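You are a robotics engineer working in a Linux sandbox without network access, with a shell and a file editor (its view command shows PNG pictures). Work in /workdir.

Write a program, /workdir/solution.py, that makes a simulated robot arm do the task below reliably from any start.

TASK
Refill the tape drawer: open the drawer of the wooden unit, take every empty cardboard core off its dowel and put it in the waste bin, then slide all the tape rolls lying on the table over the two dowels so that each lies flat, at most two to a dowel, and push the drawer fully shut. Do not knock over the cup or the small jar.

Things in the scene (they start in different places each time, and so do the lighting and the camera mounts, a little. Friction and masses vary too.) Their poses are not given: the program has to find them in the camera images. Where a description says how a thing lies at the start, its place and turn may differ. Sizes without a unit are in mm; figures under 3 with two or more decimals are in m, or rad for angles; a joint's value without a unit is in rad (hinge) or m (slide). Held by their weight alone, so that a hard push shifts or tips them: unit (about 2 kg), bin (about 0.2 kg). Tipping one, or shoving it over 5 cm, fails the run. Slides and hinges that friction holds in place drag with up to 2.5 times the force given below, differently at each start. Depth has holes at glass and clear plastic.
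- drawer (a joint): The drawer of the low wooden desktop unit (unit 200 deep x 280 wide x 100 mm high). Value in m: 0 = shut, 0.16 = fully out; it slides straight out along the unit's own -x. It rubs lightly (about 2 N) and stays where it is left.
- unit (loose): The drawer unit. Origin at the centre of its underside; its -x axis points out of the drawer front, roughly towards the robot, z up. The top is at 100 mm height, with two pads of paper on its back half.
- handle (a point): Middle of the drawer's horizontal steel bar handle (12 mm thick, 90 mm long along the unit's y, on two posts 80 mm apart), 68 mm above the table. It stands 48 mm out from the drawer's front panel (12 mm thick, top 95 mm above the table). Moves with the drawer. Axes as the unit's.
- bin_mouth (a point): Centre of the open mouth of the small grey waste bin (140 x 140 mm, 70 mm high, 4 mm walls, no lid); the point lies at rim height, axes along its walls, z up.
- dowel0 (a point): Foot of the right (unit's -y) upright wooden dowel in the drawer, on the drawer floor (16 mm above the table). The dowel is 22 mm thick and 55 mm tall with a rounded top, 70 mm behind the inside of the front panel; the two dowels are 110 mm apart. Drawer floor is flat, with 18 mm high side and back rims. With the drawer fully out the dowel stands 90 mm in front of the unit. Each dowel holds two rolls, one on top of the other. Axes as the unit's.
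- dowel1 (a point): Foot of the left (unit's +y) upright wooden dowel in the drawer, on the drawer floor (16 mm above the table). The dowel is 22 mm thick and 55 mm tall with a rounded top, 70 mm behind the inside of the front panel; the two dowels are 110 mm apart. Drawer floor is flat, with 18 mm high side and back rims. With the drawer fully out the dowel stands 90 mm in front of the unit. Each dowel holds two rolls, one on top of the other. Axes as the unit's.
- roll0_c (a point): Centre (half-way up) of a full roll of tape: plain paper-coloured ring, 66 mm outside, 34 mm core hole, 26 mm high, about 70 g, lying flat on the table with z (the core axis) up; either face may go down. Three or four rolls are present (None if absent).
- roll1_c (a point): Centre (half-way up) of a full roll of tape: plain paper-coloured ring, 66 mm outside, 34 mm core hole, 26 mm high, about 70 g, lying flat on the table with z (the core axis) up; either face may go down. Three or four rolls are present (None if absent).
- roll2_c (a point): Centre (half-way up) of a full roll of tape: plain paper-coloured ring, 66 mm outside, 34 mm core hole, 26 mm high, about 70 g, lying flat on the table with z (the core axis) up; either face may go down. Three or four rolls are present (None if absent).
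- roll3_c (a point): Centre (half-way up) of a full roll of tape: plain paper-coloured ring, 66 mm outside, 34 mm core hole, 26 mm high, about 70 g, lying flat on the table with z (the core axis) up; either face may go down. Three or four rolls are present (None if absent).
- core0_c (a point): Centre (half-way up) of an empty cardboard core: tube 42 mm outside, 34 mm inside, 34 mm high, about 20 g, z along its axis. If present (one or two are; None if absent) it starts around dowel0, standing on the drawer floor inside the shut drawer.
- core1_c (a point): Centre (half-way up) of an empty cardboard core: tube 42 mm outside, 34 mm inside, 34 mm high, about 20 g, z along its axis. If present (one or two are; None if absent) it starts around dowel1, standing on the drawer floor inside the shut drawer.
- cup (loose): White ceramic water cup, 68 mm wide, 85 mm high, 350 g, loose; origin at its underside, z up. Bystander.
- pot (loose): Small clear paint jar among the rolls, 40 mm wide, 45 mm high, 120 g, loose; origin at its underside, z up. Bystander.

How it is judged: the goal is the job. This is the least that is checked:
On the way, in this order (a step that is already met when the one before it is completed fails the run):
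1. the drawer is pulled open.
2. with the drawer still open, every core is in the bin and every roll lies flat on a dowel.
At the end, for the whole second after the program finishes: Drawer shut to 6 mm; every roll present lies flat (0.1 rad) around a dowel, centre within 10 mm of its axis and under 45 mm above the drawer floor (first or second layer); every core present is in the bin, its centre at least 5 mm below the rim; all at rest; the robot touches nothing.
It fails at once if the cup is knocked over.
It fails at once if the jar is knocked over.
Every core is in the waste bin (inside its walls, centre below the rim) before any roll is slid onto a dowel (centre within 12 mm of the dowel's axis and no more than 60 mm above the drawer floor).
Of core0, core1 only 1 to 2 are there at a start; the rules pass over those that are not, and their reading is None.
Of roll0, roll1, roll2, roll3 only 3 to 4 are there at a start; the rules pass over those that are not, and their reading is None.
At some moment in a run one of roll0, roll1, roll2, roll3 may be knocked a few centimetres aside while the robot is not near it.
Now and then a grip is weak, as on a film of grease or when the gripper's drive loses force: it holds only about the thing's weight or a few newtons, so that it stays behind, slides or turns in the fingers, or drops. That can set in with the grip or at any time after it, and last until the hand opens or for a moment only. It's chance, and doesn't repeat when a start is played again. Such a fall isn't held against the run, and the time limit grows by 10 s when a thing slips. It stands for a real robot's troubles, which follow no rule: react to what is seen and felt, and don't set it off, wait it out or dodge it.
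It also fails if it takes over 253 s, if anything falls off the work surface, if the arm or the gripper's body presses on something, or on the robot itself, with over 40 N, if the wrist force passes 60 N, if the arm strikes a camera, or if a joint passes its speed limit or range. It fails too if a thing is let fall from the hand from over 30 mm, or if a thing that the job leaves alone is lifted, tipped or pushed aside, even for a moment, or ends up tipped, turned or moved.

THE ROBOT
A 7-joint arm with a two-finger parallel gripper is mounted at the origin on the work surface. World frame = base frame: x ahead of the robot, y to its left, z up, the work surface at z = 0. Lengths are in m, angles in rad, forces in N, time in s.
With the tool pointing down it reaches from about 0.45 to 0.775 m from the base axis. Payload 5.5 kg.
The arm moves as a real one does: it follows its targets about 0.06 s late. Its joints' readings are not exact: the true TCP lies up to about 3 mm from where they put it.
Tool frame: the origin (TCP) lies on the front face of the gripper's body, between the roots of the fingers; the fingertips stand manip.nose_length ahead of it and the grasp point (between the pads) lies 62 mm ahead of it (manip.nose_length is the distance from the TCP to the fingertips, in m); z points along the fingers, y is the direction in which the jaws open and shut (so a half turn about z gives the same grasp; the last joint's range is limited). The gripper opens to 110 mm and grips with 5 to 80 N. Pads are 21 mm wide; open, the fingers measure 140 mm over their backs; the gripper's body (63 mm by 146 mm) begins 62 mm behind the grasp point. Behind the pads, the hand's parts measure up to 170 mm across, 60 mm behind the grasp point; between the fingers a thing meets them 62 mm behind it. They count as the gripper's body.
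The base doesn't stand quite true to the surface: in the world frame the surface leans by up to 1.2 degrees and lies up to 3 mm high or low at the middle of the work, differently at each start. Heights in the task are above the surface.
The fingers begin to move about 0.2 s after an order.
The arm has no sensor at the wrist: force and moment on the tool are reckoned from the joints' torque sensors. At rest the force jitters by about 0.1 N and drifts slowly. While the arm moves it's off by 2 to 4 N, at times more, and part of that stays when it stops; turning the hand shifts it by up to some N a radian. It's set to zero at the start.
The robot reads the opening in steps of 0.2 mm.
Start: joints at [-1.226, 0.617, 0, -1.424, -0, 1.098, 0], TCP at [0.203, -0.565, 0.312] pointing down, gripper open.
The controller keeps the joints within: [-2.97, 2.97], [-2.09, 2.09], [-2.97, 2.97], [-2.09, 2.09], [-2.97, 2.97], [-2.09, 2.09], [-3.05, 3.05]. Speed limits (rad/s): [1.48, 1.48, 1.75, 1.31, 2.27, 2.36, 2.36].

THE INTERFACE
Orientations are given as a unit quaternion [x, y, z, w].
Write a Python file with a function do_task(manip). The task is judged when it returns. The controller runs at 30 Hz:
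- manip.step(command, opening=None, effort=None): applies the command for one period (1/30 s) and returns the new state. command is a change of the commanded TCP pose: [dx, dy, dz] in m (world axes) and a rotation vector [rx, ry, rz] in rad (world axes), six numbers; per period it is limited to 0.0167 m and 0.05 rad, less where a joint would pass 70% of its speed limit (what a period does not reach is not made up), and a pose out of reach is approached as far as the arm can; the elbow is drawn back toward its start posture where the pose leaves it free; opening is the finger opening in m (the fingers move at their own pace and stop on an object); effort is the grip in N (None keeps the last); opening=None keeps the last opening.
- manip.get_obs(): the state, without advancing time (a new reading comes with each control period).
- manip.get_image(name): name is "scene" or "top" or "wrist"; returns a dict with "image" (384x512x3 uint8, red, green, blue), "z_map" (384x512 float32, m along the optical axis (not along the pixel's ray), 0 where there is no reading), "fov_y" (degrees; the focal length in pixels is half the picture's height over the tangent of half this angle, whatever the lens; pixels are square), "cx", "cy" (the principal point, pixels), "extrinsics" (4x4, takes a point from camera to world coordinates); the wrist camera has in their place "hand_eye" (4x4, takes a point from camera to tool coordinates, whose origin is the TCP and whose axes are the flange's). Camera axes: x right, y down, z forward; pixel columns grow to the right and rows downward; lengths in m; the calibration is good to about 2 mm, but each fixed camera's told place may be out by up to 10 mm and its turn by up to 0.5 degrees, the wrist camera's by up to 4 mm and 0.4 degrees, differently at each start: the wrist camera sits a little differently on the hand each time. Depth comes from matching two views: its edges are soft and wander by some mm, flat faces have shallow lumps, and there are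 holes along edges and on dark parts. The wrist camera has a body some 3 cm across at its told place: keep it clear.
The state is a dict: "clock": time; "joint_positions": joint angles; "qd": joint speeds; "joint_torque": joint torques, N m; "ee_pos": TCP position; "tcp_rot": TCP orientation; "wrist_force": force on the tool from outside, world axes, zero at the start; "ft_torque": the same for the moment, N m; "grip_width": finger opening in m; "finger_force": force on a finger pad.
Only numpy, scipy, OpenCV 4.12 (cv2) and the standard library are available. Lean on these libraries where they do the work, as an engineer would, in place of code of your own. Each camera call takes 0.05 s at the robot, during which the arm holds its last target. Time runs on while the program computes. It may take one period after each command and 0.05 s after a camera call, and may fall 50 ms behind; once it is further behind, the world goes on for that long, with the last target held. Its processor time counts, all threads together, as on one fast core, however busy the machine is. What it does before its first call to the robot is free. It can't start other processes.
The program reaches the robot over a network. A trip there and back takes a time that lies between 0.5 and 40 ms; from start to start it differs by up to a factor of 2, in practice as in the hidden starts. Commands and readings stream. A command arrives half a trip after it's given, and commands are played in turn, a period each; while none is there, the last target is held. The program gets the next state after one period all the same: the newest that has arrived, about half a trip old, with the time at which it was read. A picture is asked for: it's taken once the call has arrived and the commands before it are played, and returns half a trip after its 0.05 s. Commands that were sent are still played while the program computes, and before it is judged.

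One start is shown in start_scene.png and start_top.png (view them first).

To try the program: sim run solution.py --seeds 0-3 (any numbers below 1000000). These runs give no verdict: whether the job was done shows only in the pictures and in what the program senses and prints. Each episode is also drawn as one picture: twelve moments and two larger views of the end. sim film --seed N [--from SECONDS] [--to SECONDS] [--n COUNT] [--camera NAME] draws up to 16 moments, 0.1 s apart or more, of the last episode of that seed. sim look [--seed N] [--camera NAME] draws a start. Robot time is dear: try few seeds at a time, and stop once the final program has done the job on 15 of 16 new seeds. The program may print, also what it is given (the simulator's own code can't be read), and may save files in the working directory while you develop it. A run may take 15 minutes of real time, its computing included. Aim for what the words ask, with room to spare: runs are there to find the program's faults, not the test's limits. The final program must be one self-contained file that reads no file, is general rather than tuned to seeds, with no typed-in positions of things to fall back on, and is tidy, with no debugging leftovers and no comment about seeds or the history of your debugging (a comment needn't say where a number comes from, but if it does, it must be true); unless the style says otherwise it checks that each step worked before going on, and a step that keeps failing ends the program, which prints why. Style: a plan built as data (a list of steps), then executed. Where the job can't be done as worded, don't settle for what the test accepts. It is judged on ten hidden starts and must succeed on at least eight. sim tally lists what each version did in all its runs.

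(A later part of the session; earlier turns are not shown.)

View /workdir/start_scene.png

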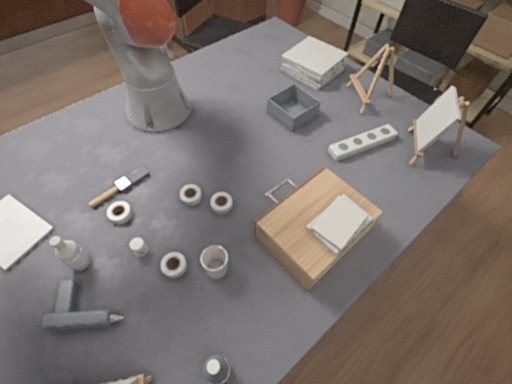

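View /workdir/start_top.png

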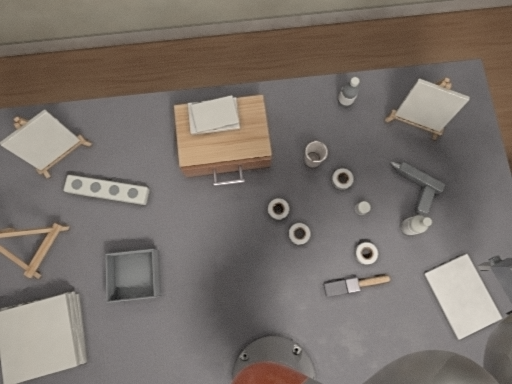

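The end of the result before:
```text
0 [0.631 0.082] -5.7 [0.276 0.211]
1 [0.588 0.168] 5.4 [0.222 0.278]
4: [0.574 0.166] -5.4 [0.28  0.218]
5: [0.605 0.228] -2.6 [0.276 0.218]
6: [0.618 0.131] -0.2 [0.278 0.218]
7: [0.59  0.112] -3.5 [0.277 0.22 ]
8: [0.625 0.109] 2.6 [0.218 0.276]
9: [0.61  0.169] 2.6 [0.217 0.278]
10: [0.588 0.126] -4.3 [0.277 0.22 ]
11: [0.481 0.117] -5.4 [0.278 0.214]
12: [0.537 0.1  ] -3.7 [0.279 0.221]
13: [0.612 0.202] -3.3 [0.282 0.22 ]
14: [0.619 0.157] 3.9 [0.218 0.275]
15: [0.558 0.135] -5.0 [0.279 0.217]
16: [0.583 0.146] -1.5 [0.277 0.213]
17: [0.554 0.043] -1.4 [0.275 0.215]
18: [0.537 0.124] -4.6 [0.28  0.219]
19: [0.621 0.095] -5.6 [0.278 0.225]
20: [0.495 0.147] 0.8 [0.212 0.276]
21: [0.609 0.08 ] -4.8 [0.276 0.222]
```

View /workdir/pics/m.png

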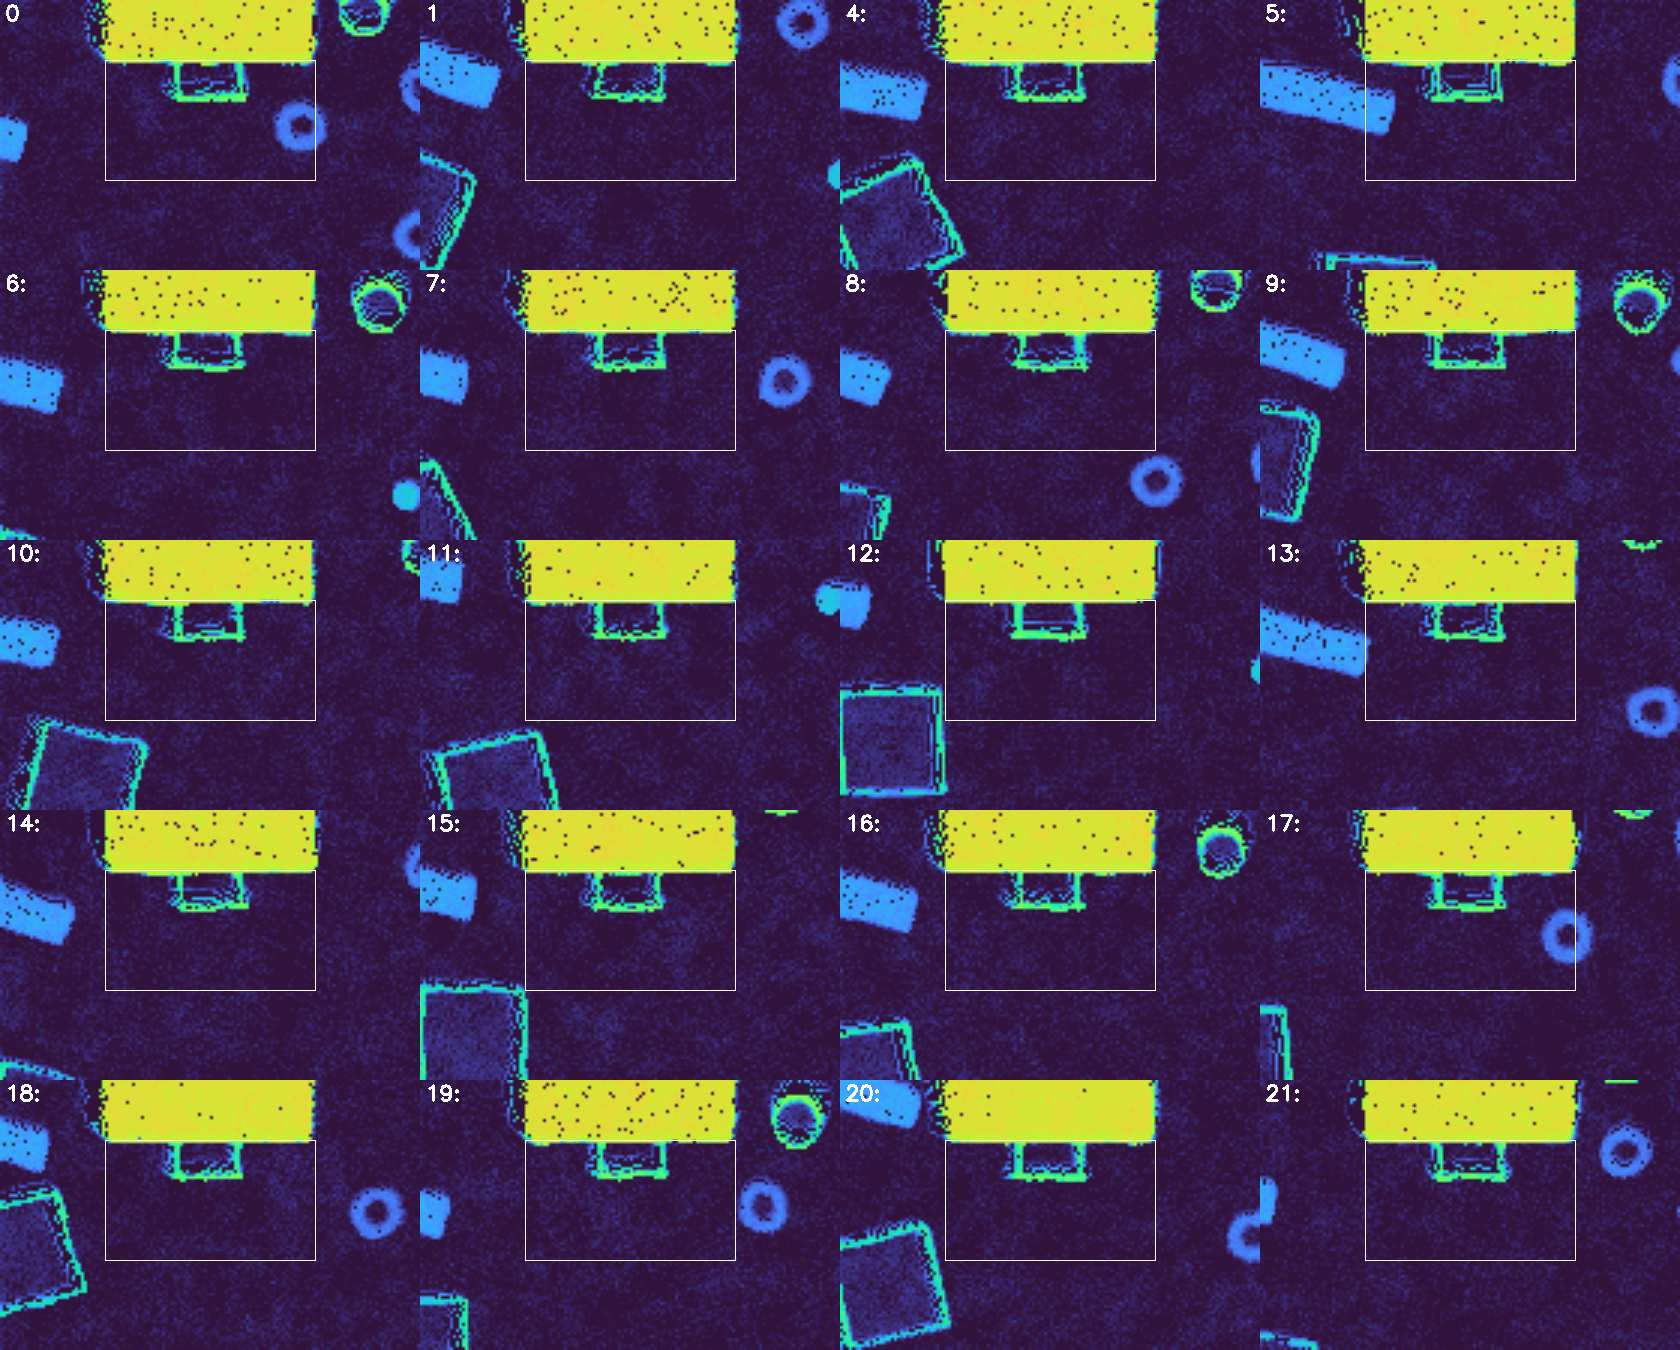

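```bash
cd /workdir; cat > solution.py <<'E'
"""Refill the tape drawer: open it, bin the empty cores, stack the rolls on the dowels, shut it.

The top camera gives a first, rough layout; everything that is touched is measured with the
wrist camera. Positions are in the table frame (the base frame levelled to the work surface),
in metres. A hand pose is [x, y, z, yaw, pitch, roll] of the grasp point: yaw is the direction
from the hand to its camera, pitch leans the hand that way and roll leans it to the left of it.
"""
from collections import namedtuple

import cv2
import numpy as np
from scipy import ndimage
from scipy.optimize import least_squares
from scipy.spatial.transform import Rotation

cv2.setNumThreads(1)

UP = np.array([0.0, 0.0, 1.0])
TRIES = 5

# Arm
RATE = 30.0
SHOULDER_HEIGHT, UPPER_ARM, FOREARM, WRIST_TO_GRASP = 0.36, 0.42, 0.40, 0.272
JOINT_SPEEDS = np.array([1.48, 1.48, 1.31, 2.36, 2.36])     # joints 1, 2, 4, 6 and 7
ELBOW_RANGE = (0.5, 2.04)
MAX_TWIST = 2.4                                             # of the last joint, either way

# Hand, in the tool frame
GRASP_DEPTH = 0.062
PAD_HALF_WIDTH, PAD_HALF_LENGTH, FINGER_THICKNESS = 0.0105, 0.012, 0.015
FULL_OPENING = 0.11

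# Things
Shape = namedtuple("Shape", "name outer inner height grip")
Tube = namedtuple("Tube", "centre axis")
ROLL = Shape("roll", 0.033, 0.017, 0.026, 25.0)
CORE = Shape("core", 0.021, 0.017, 0.034, 15.0)
BIN_HALF, BIN_HEIGHT, BIN_FLOOR = 0.07, 0.07, 0.004
UNIT_DEPTH, UNIT_HALF_WIDTH, UNIT_HEIGHT = 0.2, 0.14, 0.1
BAR_HEIGHT, BAR_THICKNESS = 0.068, 0.012
BAR_TO_PANEL, BAR_TO_INSIDE, BAR_TO_DOWELS = 0.048, 0.060, 0.130
PANEL_HEIGHT, DRAWER_FLOOR, DRAWER_RIM = 0.095, 0.016, 0.034
DOWEL_RADIUS, DOWEL_TOP, DOWEL_SIDES = 0.011, 0.071, (-0.055, 0.055)
DRAWER_TRAVEL, DRAWER_PULL = 0.16, 0.155

# Height maps
CELL = 0.004
GRID = np.stack(np.meshgrid(np.arange(0.1, 1.0, CELL), np.arange(-0.8, 0.8, CELL), indexing="ij"), -1)
UNSEEN = -1.0


class Failed(Exception):
    """An action did not work; the message says why."""


# ---------------------------------------------------------------- geometry

def heading(yaw):
    return np.array([np.cos(yaw), np.sin(yaw), 0.0])


def bearing(p):
    return float(np.arctan2(p[1], p[0]))


def spacing(points, p):
    """Horizontal distance from a point, or from each of an array of points, to p."""
    return np.hypot(points[..., 0] - p[0], points[..., 1] - p[1])


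def local_xy(points, origin, yaw):
    dx, dy = points[..., 0] - origin[0], points[..., 1] - origin[1]
    return dx * np.cos(yaw) + dy * np.sin(yaw), dy * np.cos(yaw) - dx * np.sin(yaw)


def nearest_turn(yaw, wanted, period):
    return yaw + period * np.round((wanted - yaw) / period)


def pose(xy, z, yaw, pitch=0.0):
    return np.array([xy[0], xy[1], z, yaw, pitch, 0.0])


def raised(q, dz):
    return q + [0, 0, dz, 0, 0, 0]


def hand_rotation(q):
    return Rotation.from_euler("ZYX", q[..., 3:] + [0, np.pi, 0])


def joint_estimate(poses):
    """Joints 1, 2, 4, 6 and 7 for an array of poses, taking the elbow to be upright."""
    wrist = poses[:, :3] - WRIST_TO_GRASP * hand_rotation(poses).apply(UP)
    r, z = np.hypot(wrist[:, 0], wrist[:, 1]), wrist[:, 2] - SHOULDER_HEIGHT
    elbow = np.arccos(np.clip((r * r + z * z - UPPER_ARM ** 2 - FOREARM ** 2) / (2 * UPPER_ARM * FOREARM), -1, 1))
    shoulder = np.arctan2(r, z) - np.arctan2(FOREARM * np.sin(elbow), UPPER_ARM + FOREARM * np.cos(elbow))
    base = np.arctan2(wrist[:, 1], wrist[:, 0])
    return np.c_[base, shoulder, elbow, shoulder + elbow, poses[:, 3] - base]


def elbow_excess(poses):
    elbow = joint_estimate(poses)[:, 2]
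    return abs(elbow - np.clip(elbow, *ELBOW_RANGE))


def within_reach(q, lean=None):
    """q leant as little as brings it into reach, along lean = (pitch, roll) or else radially."""
    if lean is None:
        lean = heading(bearing(q) - q[3])[:2]
    amounts = np.linspace(-0.55, 0.55, 221)
    options = q + np.outer(amounts, [0, 0, 0, 0, *lean])
    return options[np.argmin(100 * elbow_excess(options) + abs(amounts))]


# ---------------------------------------------------------------- the arm

class Arm:
    """Smooth, optionally guarded, motion of the grasp point in the table frame."""

    def __init__(self, manip):
        self.manip = manip
        self.obs = manip.get_obs()
        self.lean, self.origin = Rotation.identity(), np.zeros(3)
        self.target = pose((0, 0), 0, self.obs["joint_positions"][0])
        self.target = self.measured()

    @property
    def width(self):
        return self.obs["grip_width"]

    def level(self, lean, origin):
        """Move the table frame to a plane that is given in the present one."""
        self.lean, self.origin = self.lean * lean, self.origin + self.lean.apply(origin)
        self.target = self.measured()

    def tool(self):
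        """Rotation and position of the TCP."""
        return (self.lean.inv() * Rotation.from_quat(self.obs["tcp_rot"]),
                self.lean.inv().apply(self.obs["ee_pos"] - self.origin))

    def measured(self):
        rot, tcp = self.tool()
        yaw, pitch, roll = (rot * Rotation.from_euler("y", np.pi)).as_euler("ZYX")
        return np.r_[tcp + rot.apply(GRASP_DEPTH * UP), nearest_turn(yaw, self.target[3], 2 * np.pi), pitch, -roll]

    def send(self, q):
        old, new = hand_rotation(self.target), hand_rotation(q)
        shift = q[:3] - self.target[:3] - GRASP_DEPTH * (new.apply(UP) - old.apply(UP))
        self.obs = self.manip.step(np.r_[self.lean.apply(shift), self.lean.apply((new * old.inv()).as_rotvec())])
        self.target = q

    def wait(self, seconds, **fingers):
        for _ in range(max(1, round(seconds * RATE))):
            self.obs = self.manip.step(np.zeros(6), **fingers)

    def fingers(self, opening, effort=None, wait=True):
        """Order an opening and, if asked, wait until the fingers have stopped."""
        self.wait(0.33 if wait else 0, opening=opening, effort=effort)
        for _ in range(20 if wait else 0):
            before = self.width
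            self.wait(0.1)
            if abs(self.width - before) < 0.0005:
                break

    def trajectory(self, poses, speed):
        """One pose per control period through the given ones, inside the speed limits."""
        knots = np.array([self.target, *poses])
        path = np.vstack([np.linspace(a, b, 8, endpoint=False) for a, b in zip(knots, knots[1:])] + [knots[-1]])
        steps = np.diff(path, axis=0)
        durations = np.max([np.linalg.norm(steps[:, :3], axis=1) / speed,
                            np.linalg.norm(steps[:, 3:], axis=1) / 1.3,
                            (abs(np.diff(joint_estimate(path), axis=0)) / (0.6 * JOINT_SPEEDS)).max(1)], axis=0)
        times = np.r_[0, np.cumsum(durations + 1e-6)]
        window = np.hanning(12)[1:-1]
        ticks = np.arange(2 - len(window), times[-1] * RATE + len(window)) / RATE
        return np.array([np.convolve(np.interp(ticks, times, column), window / window.sum(), "valid")
                         for column in path.T]).T

    def move(self, *poses, speed=0.35, max_force=None, watch=None, trim=True):
        """Follow the poses. Returns False, having backed off, if the force changed by max_force.

        watch is called every period and may raise Failed, which brings the arm to a halt.
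        """
        rest_force, sent = self.obs["wrist_force"], [self.target]
        for q in self.trajectory(poses, speed):
            self.send(q)
            sent.append(q)
            if max_force and np.linalg.norm(self.obs["wrist_force"] - rest_force) > max_force:
                for back in sent[-2:-7:-1]:
                    self.send(back)
                self.wait(0.2)
                return False
            if watch:
                try:
                    watch()
                except Failed:
                    self.brake(q - sent[-2])
                    raise
        self.wait(0.13)
        goal, now = self.target, self.measured()
        if trim and not max_force and np.linalg.norm((goal - now) * [1, 1, 1, 0.2, 0.2, 0.2]) > 0.002:
            self.target = now
            self.move(goal, speed=speed, watch=watch, trim=False)
        return True

    def brake(self, step):
        for share in (0.7, 0.4, 0.15):
            self.send(self.target + share * step)
        self.wait(0.15)


# ---------------------------------------------------------------- depth pictures

def depth_points(shot, transform):
    """A point for every pixel, and the mask of those that are neither holes nor smeared edges."""
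    depth = cv2.medianBlur(shot["z_map"], 3)
    box = np.ones((3, 3), np.uint8)
    near = cv2.erode(np.where(depth > 0, depth, np.float32(9)), box)
    valid = (depth > 0) & (np.minimum(depth - near, cv2.dilate(depth, box) - depth) < 0.02 * depth)
    focal = depth.shape[0] / 2 / np.tan(np.radians(shot["fov_y"]) / 2)
    v, u = np.indices(depth.shape, dtype=np.float32)
    rays = np.dstack([(u - shot["cx"]) / focal * depth, (v - shot["cy"]) / focal * depth, depth])
    return cv2.transform(rays.astype(np.float32), np.asarray(transform)[:3]), valid


def finger_offset(points, width):
    """By how much the wrist camera misplaces the open fingers, whose place in the tool frame is known."""
    pad_root = GRASP_DEPTH - PAD_HALF_LENGTH
    x, y, z = points[(abs(points[:, 0]) < 0.018) & (abs(points[:, 2] - 0.05) < 0.03)
                     & (abs(abs(points[:, 1]) - width / 2 - 0.007) < 0.014)].T
    pad_face = (abs(z - GRASP_DEPTH + 0.002) < 0.005) & (abs(x - 0.002) < 0.004)
    left, right = np.median(y[pad_face & (y < 0)]), np.median(y[pad_face & (y > 0)])
    behind_face = abs(y - (left + right) / 2) - (right - left) / 2
    side = np.median(x[(abs(behind_face - 0.008) < 0.003) & (abs(z - 0.053) < 0.013)])
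    root = np.median(z[(abs(behind_face - 0.0015) < 0.0007) & (abs(z - pad_root) < 0.008)
                       & (abs(x - side - 0.009) < 0.006)])
    offset = np.array([side + PAD_HALF_WIDTH, (left + right) / 2, root - pad_root])
    if not np.linalg.norm(offset) < 0.009:
        raise Failed("the wrist camera does not show the fingers where they should be")
    return offset


def table_plane(points):
    """Rotation and origin of the dominant plane near z = 0."""
    points = points[::13].astype(float)
    design, plane = np.c_[points[:, :2], np.ones(len(points))], np.zeros(3)
    for band in (0.03, 0.015, 0.008, 0.005, 0.004):
        on = abs(points[:, 2] - design @ plane) < band
        plane = np.linalg.lstsq(design[on], points[on, 2], rcond=None)[0]
    return Rotation.from_rotvec([plane[1], -plane[0], 0]), plane[2] * UP


def cells(points):
    index = np.rint((points[..., :2] - GRID[0, 0]) / CELL).astype(int)
    return np.clip(index[..., 0], 0, GRID.shape[0] - 1), np.clip(index[..., 1], 0, GRID.shape[1] - 1)


def height_map(points):
    heights = np.full(GRID.shape[:2], UNSEEN, np.float32)
    np.maximum.at(heights, cells(points), points[:, 2].astype(np.float32))
    return heights


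def grown(heights, radius):
    size = 2 * round(radius / CELL) + 1
    return cv2.dilate(heights, cv2.getStructuringElement(cv2.MORPH_ELLIPSE, (size, size)))


def overlay(heights, beneath):
    return np.where(heights > UNSEEN, heights, beneath)


def outline_scores(heights, low, high, outline, size, yaw=0.0):
    """How well the cells between two heights match an outline centred on each cell (1 at best).

    outline(x, y) gives the mask that should be filled, then those that should be empty.
    """
    heights = overlay(heights, grown(heights, CELL))
    span = np.arange(-round(size / CELL), round(size / CELL) + 1) * CELL
    filled, *empty = outline(*local_xy(np.stack(np.meshgrid(span, span, indexing="ij"), -1), (0, 0), yaw))
    kernel = filled / filled.sum() - sum(mask / mask.sum() for mask in empty) * 0.7
    return cv2.filter2D(((heights > low) & (heights < high)).astype(np.float32), -1, kernel)


def best_outline(name, heights, low, high, outline, size, yaws):
    scores = np.array([outline_scores(heights, low, high, outline, size, yaw) for yaw in yaws])
    k, i, j = np.unravel_index(scores.argmax(), scores.shape)
    if scores[k, i, j] < 0.4:
        raise Failed(f"the {name} is not to be seen")
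    return np.r_[GRID[i, j], 0], yaws[k]


def find_unit(heights):
    """Rough place of the shut drawer's handle, and the unit's yaw."""
    half_depth = (UNIT_DEPTH + BAR_TO_INSIDE - BAR_TO_PANEL) / 2

    def outline(x, y):
        outside = np.maximum(abs(x) - half_depth, abs(y) - UNIT_HALF_WIDTH)
        return (outside < 0) & (outside > -0.04), (outside > 0) & (outside < 0.025)

    centre, yaw = best_outline("drawer unit", heights, 0.09, 0.14, outline, 0.21, np.arange(-0.6, 0.61, 0.04))
    return centre - (half_depth + BAR_TO_PANEL) * heading(yaw), yaw


def find_bin(heights):
    def outline(x, y):
        outside = np.maximum(abs(x), abs(y)) - BIN_HALF
        return abs(outside + 0.002) < 0.004, outside < -0.02, abs(outside - 0.016) < 0.006

    return best_outline("bin", heights, 0.045, 0.08, outline, 0.13, np.arange(0, np.pi / 2, 0.07))


def find_flat_rolls(heights):
    """Rough centres of the rolls that lie flat on the table."""
    def outline(x, y):
        r = np.hypot(x, y)
        return abs(r - 0.025) < 0.006, r < 0.012, abs(r - 0.043) < 0.004

    scores = outline_scores(heights, 0.018, 0.033, outline, 0.05)
    centres = []
    while scores.max() > 0.6:
        centres.append(np.r_[GRID[np.unravel_index(scores.argmax(), scores.shape)], ROLL.height / 2])
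        scores[spacing(GRID, centres[-1]) < 0.05] = 0
    return centres


def without_rolls(heights):
    for centre in find_flat_rolls(heights):
        heights = np.where((spacing(GRID, centre) < ROLL.outer + 0.012) & (heights < 0.034), 0, heights)
    return heights


def front_edge(x, y):
    """Slope and intercept of the line x(y) that bounds the points on the side of smaller x."""
    strips = [abs(y - middle) < 0.005 for middle in np.arange(-0.115, 0.12, 0.01)]
    edge = np.array([(y[s].mean(), np.partition(x[s], 5)[5]) for s in strips if s.sum() > 20])
    if len(edge) < 10:
        raise Failed("the front of the drawer unit is not to be seen")
    return least_squares(lambda line: np.polyval(line, edge[:, 0]) - edge[:, 1], [0, np.median(edge[:, 1])],
                         loss="cauchy", f_scale=0.001).x


# ---------------------------------------------------------------- rolls and cores as tubes

def tilt(tube):
    return np.arccos(min(1.0, abs(tube.axis[2])))


def half_height(shape, angle):
    """Half the vertical size of a tube that is tilted by an angle."""
    return shape.height / 2 * abs(np.cos(angle)) + shape.outer * abs(np.sin(angle))


def tube_distance(points, tube, shape):
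    """Signed distance of points from the tube's surface."""
    offset = points - tube.centre
    along = offset @ tube.axis
    radial = np.sqrt(np.maximum((offset * offset).sum(1) - along * along, 0))
    a = abs(radial - (shape.outer + shape.inner) / 2) - (shape.outer - shape.inner) / 2
    b = abs(along) - shape.height / 2
    return np.hypot(np.maximum(a, 0), np.maximum(b, 0)) + np.minimum(np.maximum(a, b), 0)


def fit_tube(points, shape):
    """The tube that best explains points seen from above (+z), or None if none does."""
    if len(points) < 60:
        return None
    sample = points[np.linspace(0, len(points) - 1, 400).astype(int)].astype(float)
    low, high = np.percentile(sample, [2, 98], axis=0)

    def fit_from(angle, azimuth):
        start = Rotation.from_euler("ZY", [azimuth, angle]).as_matrix()

        def tube(v):
            axis = start @ [v[3], v[4], 1.0]
            return Tube(v[:3], axis / np.linalg.norm(axis))

        guess = [*(low + high)[:2] / 2, high[2] - half_height(shape, angle), 0, 0]
        fit = least_squares(lambda v: tube_distance(sample, tube(v), shape), guess, loss="cauchy",
                            f_scale=0.0015, x_scale=[1, 1, 1, 30, 30], ftol=1e-3, max_nfev=25)
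        return np.mean(abs(fit.fun) < 0.002), -fit.cost, tube(fit.x)

    fits = [fit_from(0, 0)]
    if fits[0][0] < 0.85:
        fits += [fit_from(0.7, a) for a in np.arange(6) * np.pi / 3]
        fits += [fit_from(np.pi / 2, a) for a in np.arange(4) * np.pi / 4]
    share, _, best = max(fits, key=lambda fit: fit[1])
    explained = points[abs(tube_distance(points, best, shape)) < 0.002]
    seen_area = len(np.unique(np.rint(explained[:, :2] / 0.003) @ [1, 1e4])) * 0.003 ** 2
    full_area = (np.pi * (shape.outer ** 2 - shape.inner ** 2) * np.cos(tilt(best))
                 + 2 * shape.outer * shape.height * np.sin(tilt(best)))
    if share < 0.45 or seen_area < 0.4 * full_area:
        return None
    return Tube(best.centre, best.axis * np.copysign(1, best.axis[2]))


def find_tubes(points, shape):
    """All tubes of a shape among points from which the fixed surroundings have been taken out."""
    found = []
    for centre in find_flat_rolls(height_map(points)):
        roll = fit_tube(points[(spacing(points, centre) < ROLL.outer + 0.005) & (points[:, 2] < 0.033)], ROLL)
        if roll:
            found += [roll] if shape is ROLL else []
            points = points[tube_distance(points, roll, ROLL) > 0.005]
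    labels = ndimage.label(grown(height_map(points), CELL) > 0)[0][cells(points)]
    for label in np.flatnonzero(np.bincount(labels) > 100):
        cluster = points[labels == label]
        while len(cluster) > 100 and np.ptp(cluster[:, :2], axis=0).max() < 0.17:
            tube = fit_tube(cluster, shape)
            if tube is None:
                break
            found.append(tube)
            cluster = cluster[tube_distance(cluster, tube, shape) > 0.005]
    return found


# ---------------------------------------------------------------- choosing grasps and routes

def hand_clearance(q, opening, obstacles):
    """Least sideways gap between the hand at q and the obstacles that reach up to its parts."""
    x, y, z = hand_rotation(q).inv().apply(obstacles - q[:3]).T
    finger = opening / 2 + FINGER_THICKNESS / 2
    parts = (  # x and |y| of the centre, half sizes in x and y, and z of the underside with a margin
        (0, finger, PAD_HALF_WIDTH, FINGER_THICKNESS / 2, PAD_HALF_LENGTH),     # fingers
        (0, 0, 0.032, 0.085, -0.053),                                           # body
        (-0.06, 0, 0.028, 0.025, -0.095),                                       # camera
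        (0, 0, 0.06, 0.06, -0.135))                                             # flange
    gap = 0.1
    for cx, cy, half_x, half_y, underside in parts:
        high = z < underside
        dx, dy = abs(x[high] - cx) - half_x, abs(abs(y[high]) - cy) - half_y
        outside = np.hypot(np.maximum(dx, 0), np.maximum(dy, 0)) + np.minimum(np.maximum(dx, dy), 0)
        gap = outside.min(initial=gap)
    return gap


def choose_grasp(tube, shape, heights, present_yaw):
    """Pose and opening for a grasp across the tube that keeps the hand clear of the heights."""
    underside = tube.centre[2] - half_height(shape, tilt(tube))
    around = (spacing(GRID, tube.centre) < 0.15) & (heights > underside + 0.006)
    obstacles = np.c_[GRID[around], heights[around]]
    if tilt(tube) < 0.15:
        yaws = bearing(tube.centre) + np.arange(-MAX_TWIST, MAX_TWIST, 0.1)
    else:
        yaws = nearest_turn(bearing(tube.axis), bearing(tube.centre), np.pi) + np.array([-np.pi, 0, np.pi])
        yaws = yaws[abs(yaws - bearing(tube.centre)) <= MAX_TWIST]
    options = []
    for slack, rise, pitch in ((0.02, 0.004, 0), (0.012, 0.004, 0), (0.012, 0.006, 0.25), (0.012, 0.006, -0.25),
                               (0.012, 0.013, 0), (0.008, 0.013, 0.3), (0.008, 0.013, -0.3)):
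        for yaw in yaws:
            q, opening = pose(tube.centre, tube.centre[2] + rise, yaw, pitch), 2 * shape.outer + slack
            if elbow_excess(q[None])[0] > 0:
                q = within_reach(raised(q, 0.003), lean=(1, 0))
                if elbow_excess(q[None])[0] > 0 or abs(q[4]) > 0.5:
                    continue
            gap = hand_clearance(q, opening, obstacles)
            options.append((min(gap, 0.022) - 0.002 * abs(yaw - present_yaw) - 0.02 * abs(q[4]), gap, q, opening))
        if options and max(option[1] for option in options) > 0.009:
            break
    options = [option for option in options if option[1] > 0.001]
    if not options:
        raise Failed(f"there is no room for the hand around the {shape.name}")
    return max(options, key=lambda option: option[0])[2:]


def plan_route(start, goal, terrain, hang):
    """Poses from start to above goal: low, and round standing things rather than over them.

    hang is how far the hand or its load reaches below the grasp point.
    """
    under_fingers, under_body = terrain
    s = np.linspace(0, 1, 41)
    angle = bearing(start) + s * (bearing(goal) - bearing(start))
    radius = np.hypot(*start[:2]) + s * (np.hypot(*goal[:2]) - np.hypot(*start[:2]))
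    arc = radius[:, None] * np.c_[np.cos(angle), np.sin(angle)]
    sideways = np.outer(np.sin(np.pi * s), [start[1] - goal[1], goal[0] - start[0]])

    def cost(xy):
        r = np.hypot(*xy.T)
        risk = 3 * np.clip((under_fingers[cells(xy)] - 0.03) / 0.012, 0, 1)
        return np.hypot(*np.diff(xy, axis=0).T) @ (1 + risk + 100 * abs(r - np.clip(r, 0.43, 0.75)))[1:]

    xy = min((arc + bulge * sideways for bulge in np.linspace(-0.4, 0.4, 17)), key=cost)
    distance = np.r_[0, np.cumsum(np.hypot(*np.diff(xy, axis=0).T))]
    needed = np.maximum(np.maximum(under_fingers[cells(xy)], ROLL.height) + hang, under_body[cells(xy)] - 0.06) + 0.018
    z = (needed - abs(distance[:, None] - distance)).max(1)
    z = np.maximum(z, np.linspace(start[2], goal[2], len(s)))
    z = np.minimum(np.maximum.accumulate(z), np.maximum.accumulate(z[::-1])[::-1])
    return [within_reach(q) for q in np.c_[xy, z, np.linspace(start[3:], goal[3:], len(s))][::2]]


# ---------------------------------------------------------------- the job

class Job:
    """What is known of the scene, and the looks and actions that the plan's steps are made of."""

    def __init__(self, manip):
        self.manip, self.arm = manip, Arm(manip)
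        self.camera_offset = None
        self.fixed = self.ground = self.terrain = None      # height maps, see update_terrain
        self.home = self.unit_yaw = None                    # the handle when shut, the unit's axes
        self.extension = 0.0
        self.bin = self.bin_yaw = None
        self.dowels, self.stacks = [], [0, 0]
        self.count = {ROLL: 0, CORE: 0}
        self.last_seen = {ROLL: [], CORE: []}               # where to look for things still to be moved
        self.binned = []
        self.load = None                                    # shape of the thing in the hand

    # ---- seeing

    def wrist_picture(self):
        shot = self.manip.get_image("wrist")
        points, valid = depth_points(shot, shot["hand_eye"])
        if self.camera_offset is None:
            self.camera_offset = finger_offset(points[valid], self.arm.width).astype(np.float32)
        return points - self.camera_offset, valid

    def look(self):
        """Points in the table frame that the wrist camera sees, without the hand."""
        points, valid = self.wrist_picture()
        hand = valid & (abs(points[..., 0]) < 0.04) & (abs(points[..., 1]) < 0.09) & (points[..., 2] < 0.079)
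        valid &= cv2.dilate(hand.astype(np.uint8), np.ones((7, 7), np.uint8)) == 0
        rot, tcp = self.arm.tool()
        return points[valid] @ rot.as_matrix().T + tcp

    def look_from(self, xy, z, yaw):
        self.travel(pose(xy, z, yaw))
        return self.look()

    def in_hand(self):
        """The load's centre from the grasp point, in the tool frame, and the pitch that levels it."""
        points, valid = self.wrist_picture()
        points = points[valid] - GRASP_DEPTH * UP
        between = ((abs(points[:, 1]) < self.arm.width / 2 - 0.002) & (points[:, 2] > -0.048)
                   & (np.linalg.norm(points, axis=1) < self.load.outer + 0.022))
        flip = np.array([1, -1, -1])
        tube = fit_tube(points[between] * flip, self.load)
        if tube is None:
            raise Failed(f"the {self.load.name} is not to be seen in the hand")
        return tube.centre * flip, np.arctan2(tube.axis[0], tube.axis[2])

    def unit_point(self, x, y=0.0):
        return self.home + x * heading(self.unit_yaw) + y * heading(self.unit_yaw + np.pi / 2)

    def unit_xy(self, points):
        return local_xy(points, self.home, self.unit_yaw)

    def update_terrain(self):
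        """Add the drawer to the fixed things (ground), and grow that by the hand's size (terrain)."""
        heights = self.fixed.copy()
        x, y = self.unit_xy(GRID)
        x, y, out = x + self.extension, abs(y), (x < BAR_TO_INSIDE) & (abs(y) < UNIT_HALF_WIDTH)
        for part, height in ((x > BAR_TO_PANEL, DRAWER_FLOOR),
                             ((x > BAR_TO_PANEL) & (y > 0.118), DRAWER_RIM),
                             ((x > -0.008) & (x < BAR_TO_PANEL) & (y < 0.052), BAR_HEIGHT + BAR_THICKNESS / 2),
                             ((x > BAR_TO_PANEL - 0.002) & (x < BAR_TO_INSIDE + 0.002), PANEL_HEIGHT)):
            heights[part & out] = height
        self.ground = heights.copy()
        for side in DOWEL_SIDES:
            stack = spacing(GRID, self.unit_point(BAR_TO_DOWELS - self.extension, side)) < ROLL.outer
            heights[stack] = np.maximum(heights[stack], DOWEL_TOP)
        self.terrain = grown(heights, 0.072), grown(heights, 0.112)

    def stack_top(self, k):
        return DRAWER_FLOOR + self.stacks[k] * ROLL.height

    def loose_points(self, points):
        """Those points that belong neither to the surroundings nor to a roll that has been stowed."""
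        points = points[points[:, 2] > grown(self.ground, 2 * CELL)[cells(points)].clip(0) + 0.007]
        for k, dowel in enumerate(self.dowels):
            r = spacing(points, dowel)
            points = points[(r > DOWEL_RADIUS + 0.003)
                            & ((r > ROLL.outer + 0.01) | (points[:, 2] > self.stack_top(k) + 0.005))]
        return points

    def loose_tubes(self, points, shape, near, radius):
        """The loose things of a shape within a radius of a point, nearest first."""
        tubes = find_tubes(self.loose_points(points[spacing(points, near) < radius + 0.04]), shape)
        return sorted((t for t in tubes if spacing(t.centre, near) < radius), key=lambda t: spacing(t.centre, near))

    def remember(self, shape, p):
        """Make p the first place at which to look for a thing of this shape."""
        self.last_seen[shape] = [p] + [old for old in self.last_seen[shape] if spacing(old, p) > 0.03]

    def survey(self):
        """Calibrate the wrist camera, level the table frame, and map the unit, bin, rolls and clutter."""
        self.wrist_picture()
        shot = self.manip.get_image("top")
        points, valid = depth_points(shot, shot["extrinsics"])
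        points = points[valid]
        lean, origin = table_plane(points)
        points = lean.inv().apply(points - origin)
        x, y = local_xy(points, (0, 0), bearing(self.arm.target))
        own_arm = (points[:, 2] > 0.19) & (abs(y) < 0.18) & (x < np.hypot(*self.arm.target[:2]) + 0.15)
        overhead = height_map(points[~own_arm & (spacing(points, (0, 0)) > 0.2) & (points[:, 2] > -0.05)])
        self.home, self.unit_yaw = find_unit(overhead)
        self.bin, self.bin_yaw = find_bin(overhead)
        rough_rolls = find_flat_rolls(overhead)
        if not rough_rolls:
            raise Failed("no roll is to be seen")
        self.fixed = without_rolls(overhead)
        self.update_terrain()

        among_rolls = (np.min(rough_rolls, axis=0) + np.max(rough_rolls, axis=0)) / 2
        views = [self.look_from(p, z, bearing(p)) for p, z in
                 ((among_rolls, 0.3), (self.unit_point(0.04), 0.3), (self.bin, 0.26))]
        points = np.vstack(views)
        lean, origin = table_plane(points)
        self.arm.level(lean, origin)
        points = (points - origin) @ lean.as_matrix()
        close = height_map(points[points[:, 2] > -0.05])
        self.bin, self.bin_yaw = find_bin(close)
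        self.last_seen[ROLL] = max(find_flat_rolls(close), rough_rolls, key=len)
        self.fixed = overlay(without_rolls(close), self.fixed).clip(0)
        x, y = self.unit_xy(GRID)
        self.fixed[(x > -0.04) & (x < BAR_TO_INSIDE - 0.005) & (abs(y) < 0.08)] = 0
        self.fixed[(x > 0.02) & (x < BAR_TO_INSIDE + 0.015) & (abs(y) < UNIT_HALF_WIDTH + 0.015)] = 0
        self.mark_unit()
        self.count[ROLL] = len(self.last_seen[ROLL])
        if not 3 <= self.count[ROLL] <= 4:
            raise Failed(f"{self.count[ROLL]} rolls are to be seen, not three or four")

    def mark_unit(self):
        x, y = self.unit_xy(GRID)
        unit = (x > BAR_TO_INSIDE - 0.002) & (x < BAR_TO_INSIDE + UNIT_DEPTH) & (abs(y) < UNIT_HALF_WIDTH + 0.002)
        self.fixed[unit] = np.maximum(self.fixed[unit], UNIT_HEIGHT)
        self.update_terrain()

    def handle_yaw(self):
        return self.unit_yaw + np.pi / 2

    def measure_drawer(self):
        """Measure the unit's pose and how far the drawer is out."""
        points = self.look_from(self.unit_point(0.02 - 0.5 * self.extension, -0.05), 0.21, self.handle_yaw())
        (x, y), z = self.unit_xy(points), points[:, 2]
        ahead = (abs(y) < 0.125) & (x > -DRAWER_TRAVEL - 0.04) & (x < 0.14)
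        top = np.median(z[ahead & (x > 0.085)])
        panel, unit = ahead & (abs(z - top + 0.004) < 0.007), ahead & (abs(z - top) < 0.0025) & (x > 0.02)
        slope, panel_x = front_edge(x[panel], y[panel])
        unit_x = front_edge(x[unit], y[unit])[1]
        bar = (abs(x - slope * y - panel_x + BAR_TO_PANEL) < 0.008) & (abs(z - BAR_HEIGHT) < 0.01) & (abs(y) < 0.09)
        if bar.sum() < 100:
            raise Failed("the handle is not to be seen")
        bar_y = np.percentile(y[bar], [1, 99]).mean()
        handle = self.unit_point(panel_x + slope * bar_y - BAR_TO_PANEL, bar_y)
        self.unit_yaw -= np.arctan(slope)
        self.extension = unit_x - panel_x - (BAR_TO_INSIDE - BAR_TO_PANEL)
        self.home = handle + self.extension * heading(self.unit_yaw)
        self.mark_unit()

    def rolls_in_lane(self):
        """The rolls that the opening drawer would push or hem in."""
        local = [(p, *self.unit_xy(p)) for p in self.last_seen[ROLL]]
        return [p for p, x, y in local if -DRAWER_TRAVEL < x < BAR_TO_INSIDE and abs(y) < UNIT_HALF_WIDTH + 0.048]

    def inspect_lane(self):
        """Look for rolls in front of the unit."""
        middle = self.unit_point(-0.03)
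        rolls = self.loose_tubes(self.look_from(middle, 0.26, self.unit_yaw), ROLL, middle, 0.26)
        for roll in rolls:
            known = self.last_seen[ROLL]
            self.last_seen[ROLL] = [p for p in known if spacing(p, roll.centre) > 0.06] + [roll.centre]

    def inspect_drawer(self):
        """Locate the dowels, count the rolls that lie flat on them, and note whatever lies loose."""
        middle = self.unit_point(BAR_TO_DOWELS - self.extension)
        points = self.look_from(middle - 0.015 * heading(self.unit_yaw), 0.16, self.unit_yaw)
        dowels = self.dowels or [self.unit_point(BAR_TO_DOWELS - self.extension, side) for side in DOWEL_SIDES]
        self.dowels = [self.locate_dowel(points, dowel) if stack < 2 else dowel
                       for dowel, stack in zip(dowels, self.stacks)]
        if not self.count[CORE]:
            self.last_seen[CORE] = [core.centre for core in self.loose_tubes(points, CORE, middle, 0.08)]
            self.count[CORE] = len(self.last_seen[CORE])
            return
        for roll in self.loose_tubes(points, ROLL, middle, 0.14):
            k = int(np.argmin([spacing(roll.centre, dowel) for dowel in self.dowels]))
            if (spacing(roll.centre, self.dowels[k]) < 0.009 and tilt(roll) < 0.07 and self.stacks[k] < 2
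                    and abs(roll.centre[2] - ROLL.height / 2 - self.stack_top(k)) < 0.005):
                self.stacks[k] += 1
                self.last_seen[ROLL] = [p for p in self.last_seen[ROLL] if spacing(p, self.dowels[k]) > 0.07]
            else:
                self.remember(ROLL, roll.centre)

    def locate_dowel(self, points, expected):
        """The dowel's tip, from a sphere fitted to its rounded top; as expected if that is hidden."""
        cap = points[(spacing(points, expected) < DOWEL_RADIUS + 0.005) & (abs(points[:, 2] - 0.067) < 0.008)]
        if len(cap) > 100:
            fit = least_squares(lambda c: np.linalg.norm(cap - c, axis=1) - DOWEL_RADIUS,
                                [*np.median(cap[:, :2], axis=0), DOWEL_TOP - DOWEL_RADIUS], loss="cauchy", f_scale=0.001)
            if np.mean(abs(fit.fun) < 0.0015) > 0.8:
                return fit.x + DOWEL_RADIUS * UP
        if not self.dowels:
            raise Failed("a dowel is not to be seen")
        return expected

    def inspect_bin(self):
        """Count one more core if something new lies in the bin, below its rim."""
        points = self.look_from(self.bin - 0.03 * heading(self.arm.target[3]), 0.17, self.arm.target[3])
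        self.bin, self.bin_yaw = find_bin(height_map(points[spacing(points, self.bin) < 0.17]))
        points = points[np.abs(local_xy(points, self.bin, self.bin_yaw)).max(0) < BIN_HALF - 0.011]
        new = points[points[:, 2] > grown(self.fixed, CELL)[cells(points)].clip(BIN_FLOOR) + 0.018]
        heights = height_map(new)
        if (heights > 0).sum() * CELL ** 2 > 0.0003 and np.median(new[:, 2]) < BIN_HEIGHT + 0.006:
            self.binned.append(new.mean(0))
            self.last_seen[CORE] = [p for p in self.last_seen[CORE] if spacing(p, self.bin) > BIN_HALF]
            self.fixed = np.maximum(self.fixed, heights)
            self.update_terrain()

    def locate(self, shape):
        """Find the next thing of a shape where it was last seen, or else by sweeping the table."""
        if self.last_seen[shape]:
            p = self.last_seen[shape].pop(0)
            points = self.look_from(p, p[2] + 0.15, bearing(p))
            tubes = self.loose_tubes(points, shape, p, 0.15)
            if tubes:
                return tubes[0], points
        here = bearing(self.arm.target)
        for angle in sorted(np.arange(-1.0, 1.1, 0.4), key=lambda a: abs(a - here)):
            for radius in (0.45, 0.66):
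                p = radius * heading(angle)
                tubes = self.loose_tubes(self.look_from(p, 0.3, angle), shape, p, 0.3)
                if tubes:
                    p = tubes[0].centre
                    points = self.look_from(p, p[2] + 0.15, bearing(p))
                    for tube in self.loose_tubes(points, shape, p, 0.06):
                        return tube, points
        raise Failed(f"no {shape.name} is to be found")

    # ---- handling

    def watch_load(self):
        if self.arm.width < 2 * self.load.outer - 0.008:
            raise Failed(f"the {self.load.name} slipped from the fingers")

    def travel(self, goal):
        """Go to a pose, or as far above it as the things around it require."""
        hang = 0.026 if self.load else PAD_HALF_LENGTH + 0.01
        route = plan_route(self.arm.target, goal, self.terrain, hang)
        self.arm.move(*route, speed=0.2 if self.load else 0.4, watch=self.watch_load if self.load else None)

    def pick(self, shape):
        """Grasp the next thing of a shape and lift it clear."""
        arm = self.arm
        tube, points = self.locate(shape)
        self.remember(shape, tube.centre)
        others = points[tube_distance(points, tube, shape._replace(inner=-shape.outer)) > 0.006]
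        heights = overlay(height_map(others), self.ground)
        heights[spacing(GRID, tube.centre) < shape.outer] = 0
        try:
            grasp, opening = choose_grasp(tube, shape, heights, arm.target[3])
        except Failed:
            self.last_seen[shape].append(self.last_seen[shape].pop(0))
            raise
        arm.fingers(opening, wait=False)
        above = within_reach(raised(grasp, half_height(shape, tilt(tube)) + 0.03))
        route = plan_route(arm.target, np.r_[grasp[:2], arm.target[2], grasp[3:]], self.terrain, 0.022)
        arm.move(*route, above, speed=0.25)

        again = self.loose_tubes(self.look(), shape, tube.centre, 0.006)
        if not again:
            raise Failed(f"the {shape.name} has moved")
        grasp[:2] = again[0].centre[:2]
        for dowel in self.dowels:
            if spacing(grasp, dowel) < 0.01:
                jaws = heading(grasp[3] + np.pi / 2)
                grasp[:3] += jaws * ((dowel - grasp[:3]) @ jaws)
        if not arm.move(raised(grasp, 0.025), grasp, speed=0.08, max_force=9):
            raise Failed(f"the fingers met something on the way down to the {shape.name}")
        self.load = shape
        arm.fingers(0.0, shape.grip)
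        if abs(arm.width - 2 * shape.outer) > 0.005:
            self.release()
            raise Failed(f"the fingers did not close across the {shape.name}")
        self.last_seen[shape].pop(0)
        on_dowel = any(spacing(grasp, dowel) < 0.02 for dowel in self.dowels)
        rise = max(0.035, on_dowel * (DOWEL_TOP + 0.03 - grasp[2]))
        if not arm.move(within_reach(raised(grasp, rise)), speed=0.08, max_force=14, watch=self.watch_load):
            self.release()
            self.remember(shape, tube.centre)
            raise Failed(f"the {shape.name} is stuck")

    def release(self):
        self.arm.fingers(max(self.arm.width, 2 * self.load.outer) + 0.014)
        self.load = None

    def resting_pose(self, p, support, yaw, held, max_pitch):
        """The pose at which the load, levelled as far as max_pitch allows, is just above a support."""
        centre, levelling = held
        q = pose(p, support, yaw, np.clip(levelling, -max_pitch, max_pitch))
        q[:3] += (half_height(self.load, levelling - q[4]) + 0.0015) * UP - hand_rotation(q).apply(centre)
        q[2] = max(q[2], support + PAD_HALF_LENGTH + PAD_HALF_WIDTH * abs(np.sin(q[4])) + 0.002)
        return q

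    def lower(self, rest, last_stretch):
        """Bring the load over a resting pose and down to it, feeling the way over the last stretch."""
        arm = self.arm
        near = raised(rest, last_stretch)
        arm.move(raised(rest, max(last_stretch, arm.target[2] - rest[2])), near, speed=0.15, watch=self.watch_load)
        arm.wait(0.1)
        arm.move(rest, speed=0.045, max_force=8, watch=self.watch_load)
        return arm.target[2] - rest[2] < 0.008

    def free_spot(self):
        """The nearest place on the table with room for a roll and the hand."""
        taken = self.fixed > 0.012
        x, y = self.unit_xy(GRID)
        taken |= (x > -DRAWER_TRAVEL) & (x < 0.2) & (abs(y) < UNIT_HALF_WIDTH)
        for p in self.last_seen[ROLL] + self.last_seen[CORE]:
            taken |= spacing(GRID, p) < ROLL.outer
        room = ndimage.distance_transform_edt(~taken) * CELL
        score = np.minimum(room, 0.095) - 0.03 * spacing(GRID, self.arm.target)
        score[(abs(spacing(GRID, (0, 0)) - 0.57) > 0.14) | (GRID[..., 0] < 0.25) | (GRID[..., 0] > 0.72)] = -1
        return np.r_[GRID[np.unravel_index(score.argmax(), score.shape)], 0]

    def set_down(self):
        """Put the load on a free part of the table, as flat as the hand can turn it."""
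        shape, spot = self.load, self.free_spot()
        yaw = nearest_turn(bearing(spot) + np.pi / 2, self.arm.target[3], np.pi)
        self.travel(pose(spot, 0.11, yaw))
        rest = self.resting_pose(spot, 0.0, yaw, self.in_hand(), 0.6 if shape is ROLL else 0)
        self.lower(rest, 0.02)
        self.release()
        self.remember(shape, spot)

    def recover(self):
        """After a failure: get the hand empty without dropping anything, and note where to look."""
        if not self.load:
            return
        shape = self.load
        try:
            self.watch_load()
            self.in_hand()
            self.set_down()
        except Failed:
            self.remember(shape, self.arm.target[:3] * [1, 1, 0])
            self.arm.wait(0.6)
            if self.arm.width > 0.002:
                self.feel_down()
            self.arm.fingers(FULL_OPENING, wait=False)
            self.load = None

    def feel_down(self):
        """Put down whatever is still between the fingers without knowing how it is held."""
        shape, spot = self.load, self.free_spot()
        self.arm.move(*plan_route(self.arm.target, pose(spot, 0.08, bearing(spot)), self.terrain, 0.06), speed=0.2)
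        self.arm.move(pose(spot, PAD_HALF_LENGTH + 0.005, bearing(spot)), speed=0.04, max_force=6)
        self.release()
        self.last_seen[shape].append(spot)

    # ---- actions

    def clear_lane(self):
        for p in self.rolls_in_lane():
            self.remember(ROLL, p)
            self.pick(ROLL)
            self.set_down()

    def slide_drawer(self, extension):
        """Take the handle, slide the drawer to an extension and let go."""
        arm, yaw = self.arm, self.handle_yaw()
        self.measure_drawer()
        stroke = [within_reach(pose(self.unit_point(-e), BAR_HEIGHT + 0.002, yaw), lean=(0, 1))
                  for e in np.linspace(self.extension, extension, 9)]
        arm.fingers(0.028, wait=False)
        self.travel(self.backed_off(stroke[0], 0.07))
        arm.move(self.backed_off(stroke[0], 0.07), self.backed_off(stroke[0], 0.028), speed=0.15)
        try:
            if not arm.move(stroke[0], speed=0.06, max_force=9):
                raise Failed("the fingers met something on the way down to the handle")
            arm.fingers(0.0, 15.0)
            if abs(arm.width - BAR_THICKNESS) > 0.005:
                raise Failed("the fingers did not close on the handle")
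            if not arm.move(*stroke[1:], speed=0.07, max_force=22):
                raise Failed("the drawer is blocked")
        finally:
            self.extension = -self.unit_xy(arm.target)[0]
            self.update_terrain()
            arm.fingers(0.026)
            arm.move(self.backed_off(arm.target, 0.065), speed=0.15)
            arm.fingers(FULL_OPENING, wait=False)

    @staticmethod
    def backed_off(q, distance):
        return np.r_[q[:3] - distance * hand_rotation(q).apply(UP), q[3:]]

    def open_drawer(self):
        self.slide_drawer(DRAWER_PULL)

    def shut_drawer(self):
        self.slide_drawer(-0.001)

    def bin_core(self):
        self.pick(CORE)
        sides = nearest_turn(self.bin_yaw, bearing(self.bin), np.pi / 2) + np.array([0, 2, 1, -1]) * np.pi / 2
        side = max(sides, key=lambda a: min([spacing(self.bin + 0.026 * heading(a), p) for p in self.binned] + [0.048]))
        spot, yaw = self.bin + 0.026 * heading(side), nearest_turn(side, bearing(self.bin), np.pi)
        self.travel(pose(spot, 0.1, yaw))
        self.lower(self.resting_pose(spot, BIN_FLOOR, yaw, self.in_hand(), 0), 0.05)
        self.release()

    def stow_roll(self):
        self.pick(ROLL)
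        k = int(np.argmin(self.stacks))
        dowel = self.dowels[k]
        self.travel(pose(dowel, 0.1, self.unit_yaw))
        held = self.in_hand()
        if abs(held[1]) > 0.35:
            raise Failed("the roll has turned in the fingers")
        support = dowel[2] - DOWEL_TOP + self.stack_top(k)
        rest = self.resting_pose(dowel, support, self.unit_yaw, held, 0.35)
        if not self.lower(rest, dowel[2] + 0.008 - support):
            raise Failed("the roll caught on the dowel")
        self.release()


# ---------------------------------------------------------------- the plan

# A step is repeated (act, then sense) until done() holds.
Step = namedtuple("Step", "name act sense done")


def build_plan(job):
    def nothing():
        pass

    return [
        Step("survey the table", nothing, job.survey, lambda: job.count[ROLL] in (3, 4)),
        Step("clear the drawer's path", job.clear_lane, job.inspect_lane, lambda: not job.rolls_in_lane()),
        Step("open the drawer", job.open_drawer, job.measure_drawer, lambda: job.extension > DRAWER_PULL - 0.008),
        Step("find the dowels and cores", nothing, job.inspect_drawer, lambda: job.count[CORE] > 0),
        *[Step(f"bin core {n}", job.bin_core, job.inspect_bin,
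               lambda n=n: len(job.binned) >= min(n, job.count[CORE])) for n in (1, 2)],
        *[Step(f"stow roll {n}", job.stow_roll, job.inspect_drawer,
               lambda n=n: sum(job.stacks) >= min(n, job.count[ROLL])) for n in (1, 2, 3, 4)],
        Step("shut the drawer", job.shut_drawer, job.measure_drawer, lambda: job.extension < 0.003),
    ]


def execute(step, job):
    """Try a step until it is seen to be done. Returns None, or why it kept failing."""
    reason = None
    for _ in range(TRIES):
        if step.done():
            return None
        print(f"{job.arm.obs['clock']:6.1f} s  {step.name}")
        reason = "the result is not as it should be"
        for part in (step.act, step.sense):
            try:
                part()
            except Failed as failure:
                reason = str(failure)
                print(f"{job.arm.obs['clock']:6.1f} s    {reason}")
                job.recover()
    return None if step.done() else reason


def do_task(manip):
    job = Job(manip)
    for step in build_plan(job):
        reason = execute(step, job)
        if reason:
            print(f"Stopped: could not {step.name} in {TRIES} tries: {reason}.")
            return
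    print(f"Done: {len(job.binned)} core(s) in the bin, rolls on the dowels {job.stacks}, "
          f"drawer {1000 * job.extension:.1f} mm from shut.")
E
cat > off1.py <<'E'
import pickle,glob,time
import solution as S
from solution import *
for f in sorted(glob.glob('d/cap*')):
    D=pickle.load(open(f,'rb'));t=time.process_time()
    p,v=depth_points(D['wrist'],D['wrist']['hand_eye']);off=finger_offset(p[v],D['obs']['grip_width'])
    p,v=depth_points(D['top'],D['top']['extrinsics']);p=p[v];l,o=table_plane(p);p=l.inv().apply(p-o)
    H=height_map(p[(p[:,2]>-.05)&(spacing(p,(0,0))>.2)])
    def outline(x, y):
        r = np.hypot(x, y)
        return abs(r - 0.025) < 0.006, r < 0.012, abs(r - 0.043) < 0.004
    sc=outline_scores(H,.018,.033,outline,.05);L=[]
    for i in range(5):
        c=GRID[np.unravel_index(sc.argmax(),sc.shape)];L.append(round(float(sc.max()),2));sc[spacing(GRID,c)<.05]=0
    u=find_unit(H);b=find_bin(H)
    print(f[6:12],(off*1000).round(1),L,u[0][:2].round(3),round(u[1],2),b[0][:2].round(3),round(b[1],2),round(time.process_time()-t,2))
E
python3 off1.py
```

```text
004141 [ 3.   0.1 -3.4] [1.0, 0.99, 0.98, 0.43, 0.43] [0.582 0.15 ] -0.04 [0.356 0.404] 0.14 0.59
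027306 [-0.2 -0.6  1.3] [1.0, 0.99, 0.95, 0.44, 0.35] [0.57  0.164] -0.08 [0.416 0.396] 0.35 0.58
068108 [ 0.3 -0.7 -3.6] [1.0, 0.97, 0.96, 0.96, 0.4] [0.494 0.148] 0.0 [0.344 0.364] 0.28 0.57
082183 [ 2.4 -1.5 -2.3] [0.98, 0.96, 0.96, 0.92, 0.47] [0.618 0.156] 0.08 [0.312 0.368] 1.33 0.57
106763 [ 1.9  1.4 -1.5] [1.0, 0.98, 0.97, 0.97, 0.42] [0.622 0.096] -0.08 [0.416 0.404] 1.54 0.58
179161 [ 0.6 -2.1 -3. ] [0.99, 0.97, 0.97, 0.43, 0.35] [0.61  0.164] 0.08 [0.476 0.448] 1.4 0.58
191609 [-1.6  0.  -4.2] [0.99, 0.99, 0.98, 0.97, 0.49] [0.55  0.046] -0.04 [0.352 0.364] 0.0 0.57
218158 [ 2.7 -2.  -3.1] [1.0, 0.98, 0.97, 0.93, 0.41] [0.626 0.08 ] -0.08 [0.368 0.452] 0.28 0.57
218158 [ 2.2  2.1 -2.5] [1.0, 0.98, 0.98, 0.95, 0.48] [0.586 0.172] 0.08 [0.416 0.452] 1.26 0.58
289733 [ 1.7  0.8 -2.4] [0.98, 0.98, 0.98, 0.44, 0.37] [0.626 0.11 ] 0.04 [0.384 0.4  ] 1.4 0.59
370817 [ 0.9 -2.5 -3.5] [1.0, 0.99, 0.99, 0.97, 0.42] [0.61  0.202] -0.04 [0.308 0.348] 0.0 0.58
412146 [ 1.  -2.  -4.2] [0.98, 0.97, 0.97, 0.4, 0.33] [0.618 0.132] 0.0 [0.312 0.368] 1.19 0.53
418320 [-0.5 -0.7 -2.7] [0.99, 0.97, 0.97, 0.92, 0.39] [0.606 0.08 ] -0.08 [0.352 0.388] 1.33 0.56
423859 [2.9 1.9 0.1] [0.98, 0.98, 0.93, 0.28, 0.26] [0.586 0.132] -0.08 [0.404 0.312] 1.26 0.58
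713269 [ 0.5  0.6 -2.9] [0.99, 0.98, 0.98, 0.97, 0.44] [0.59 0.12] -0.08 [0.392 0.42 ] 0.42 0.57
840965 [ 3.8 -1.7 -0.3] [1.0, 0.97, 0.96, 0.4, 0.32] [0.478 0.116] -0.08 [0.288 0.312] 0.14 0.57
904855 [ 3.  -1.2 -4.4] [0.98, 0.97, 0.95, 0.51, 0.37] [0.538 0.128] -0.08 [0.456 0.388] 0.14 0.56
905087 [-0.7 -0.4 -4.3] [0.98, 0.98, 0.96, 0.42, 0.41] [0.534 0.094] -0.04 [0.412 0.324] 0.0 0.56
940248 [ 0.   3.  -4.1] [1.0, 0.99, 0.97, 0.33, 0.31] [0.558 0.136] -0.08 [0.4   0.364] 1.54 0.57
991302 [-2.1 -1.5 -0.1] [1.0, 0.98, 0.95, 0.37, 0.31] [0.606 0.234] -0.04 [0.324 0.364] 1.47 0.56
```

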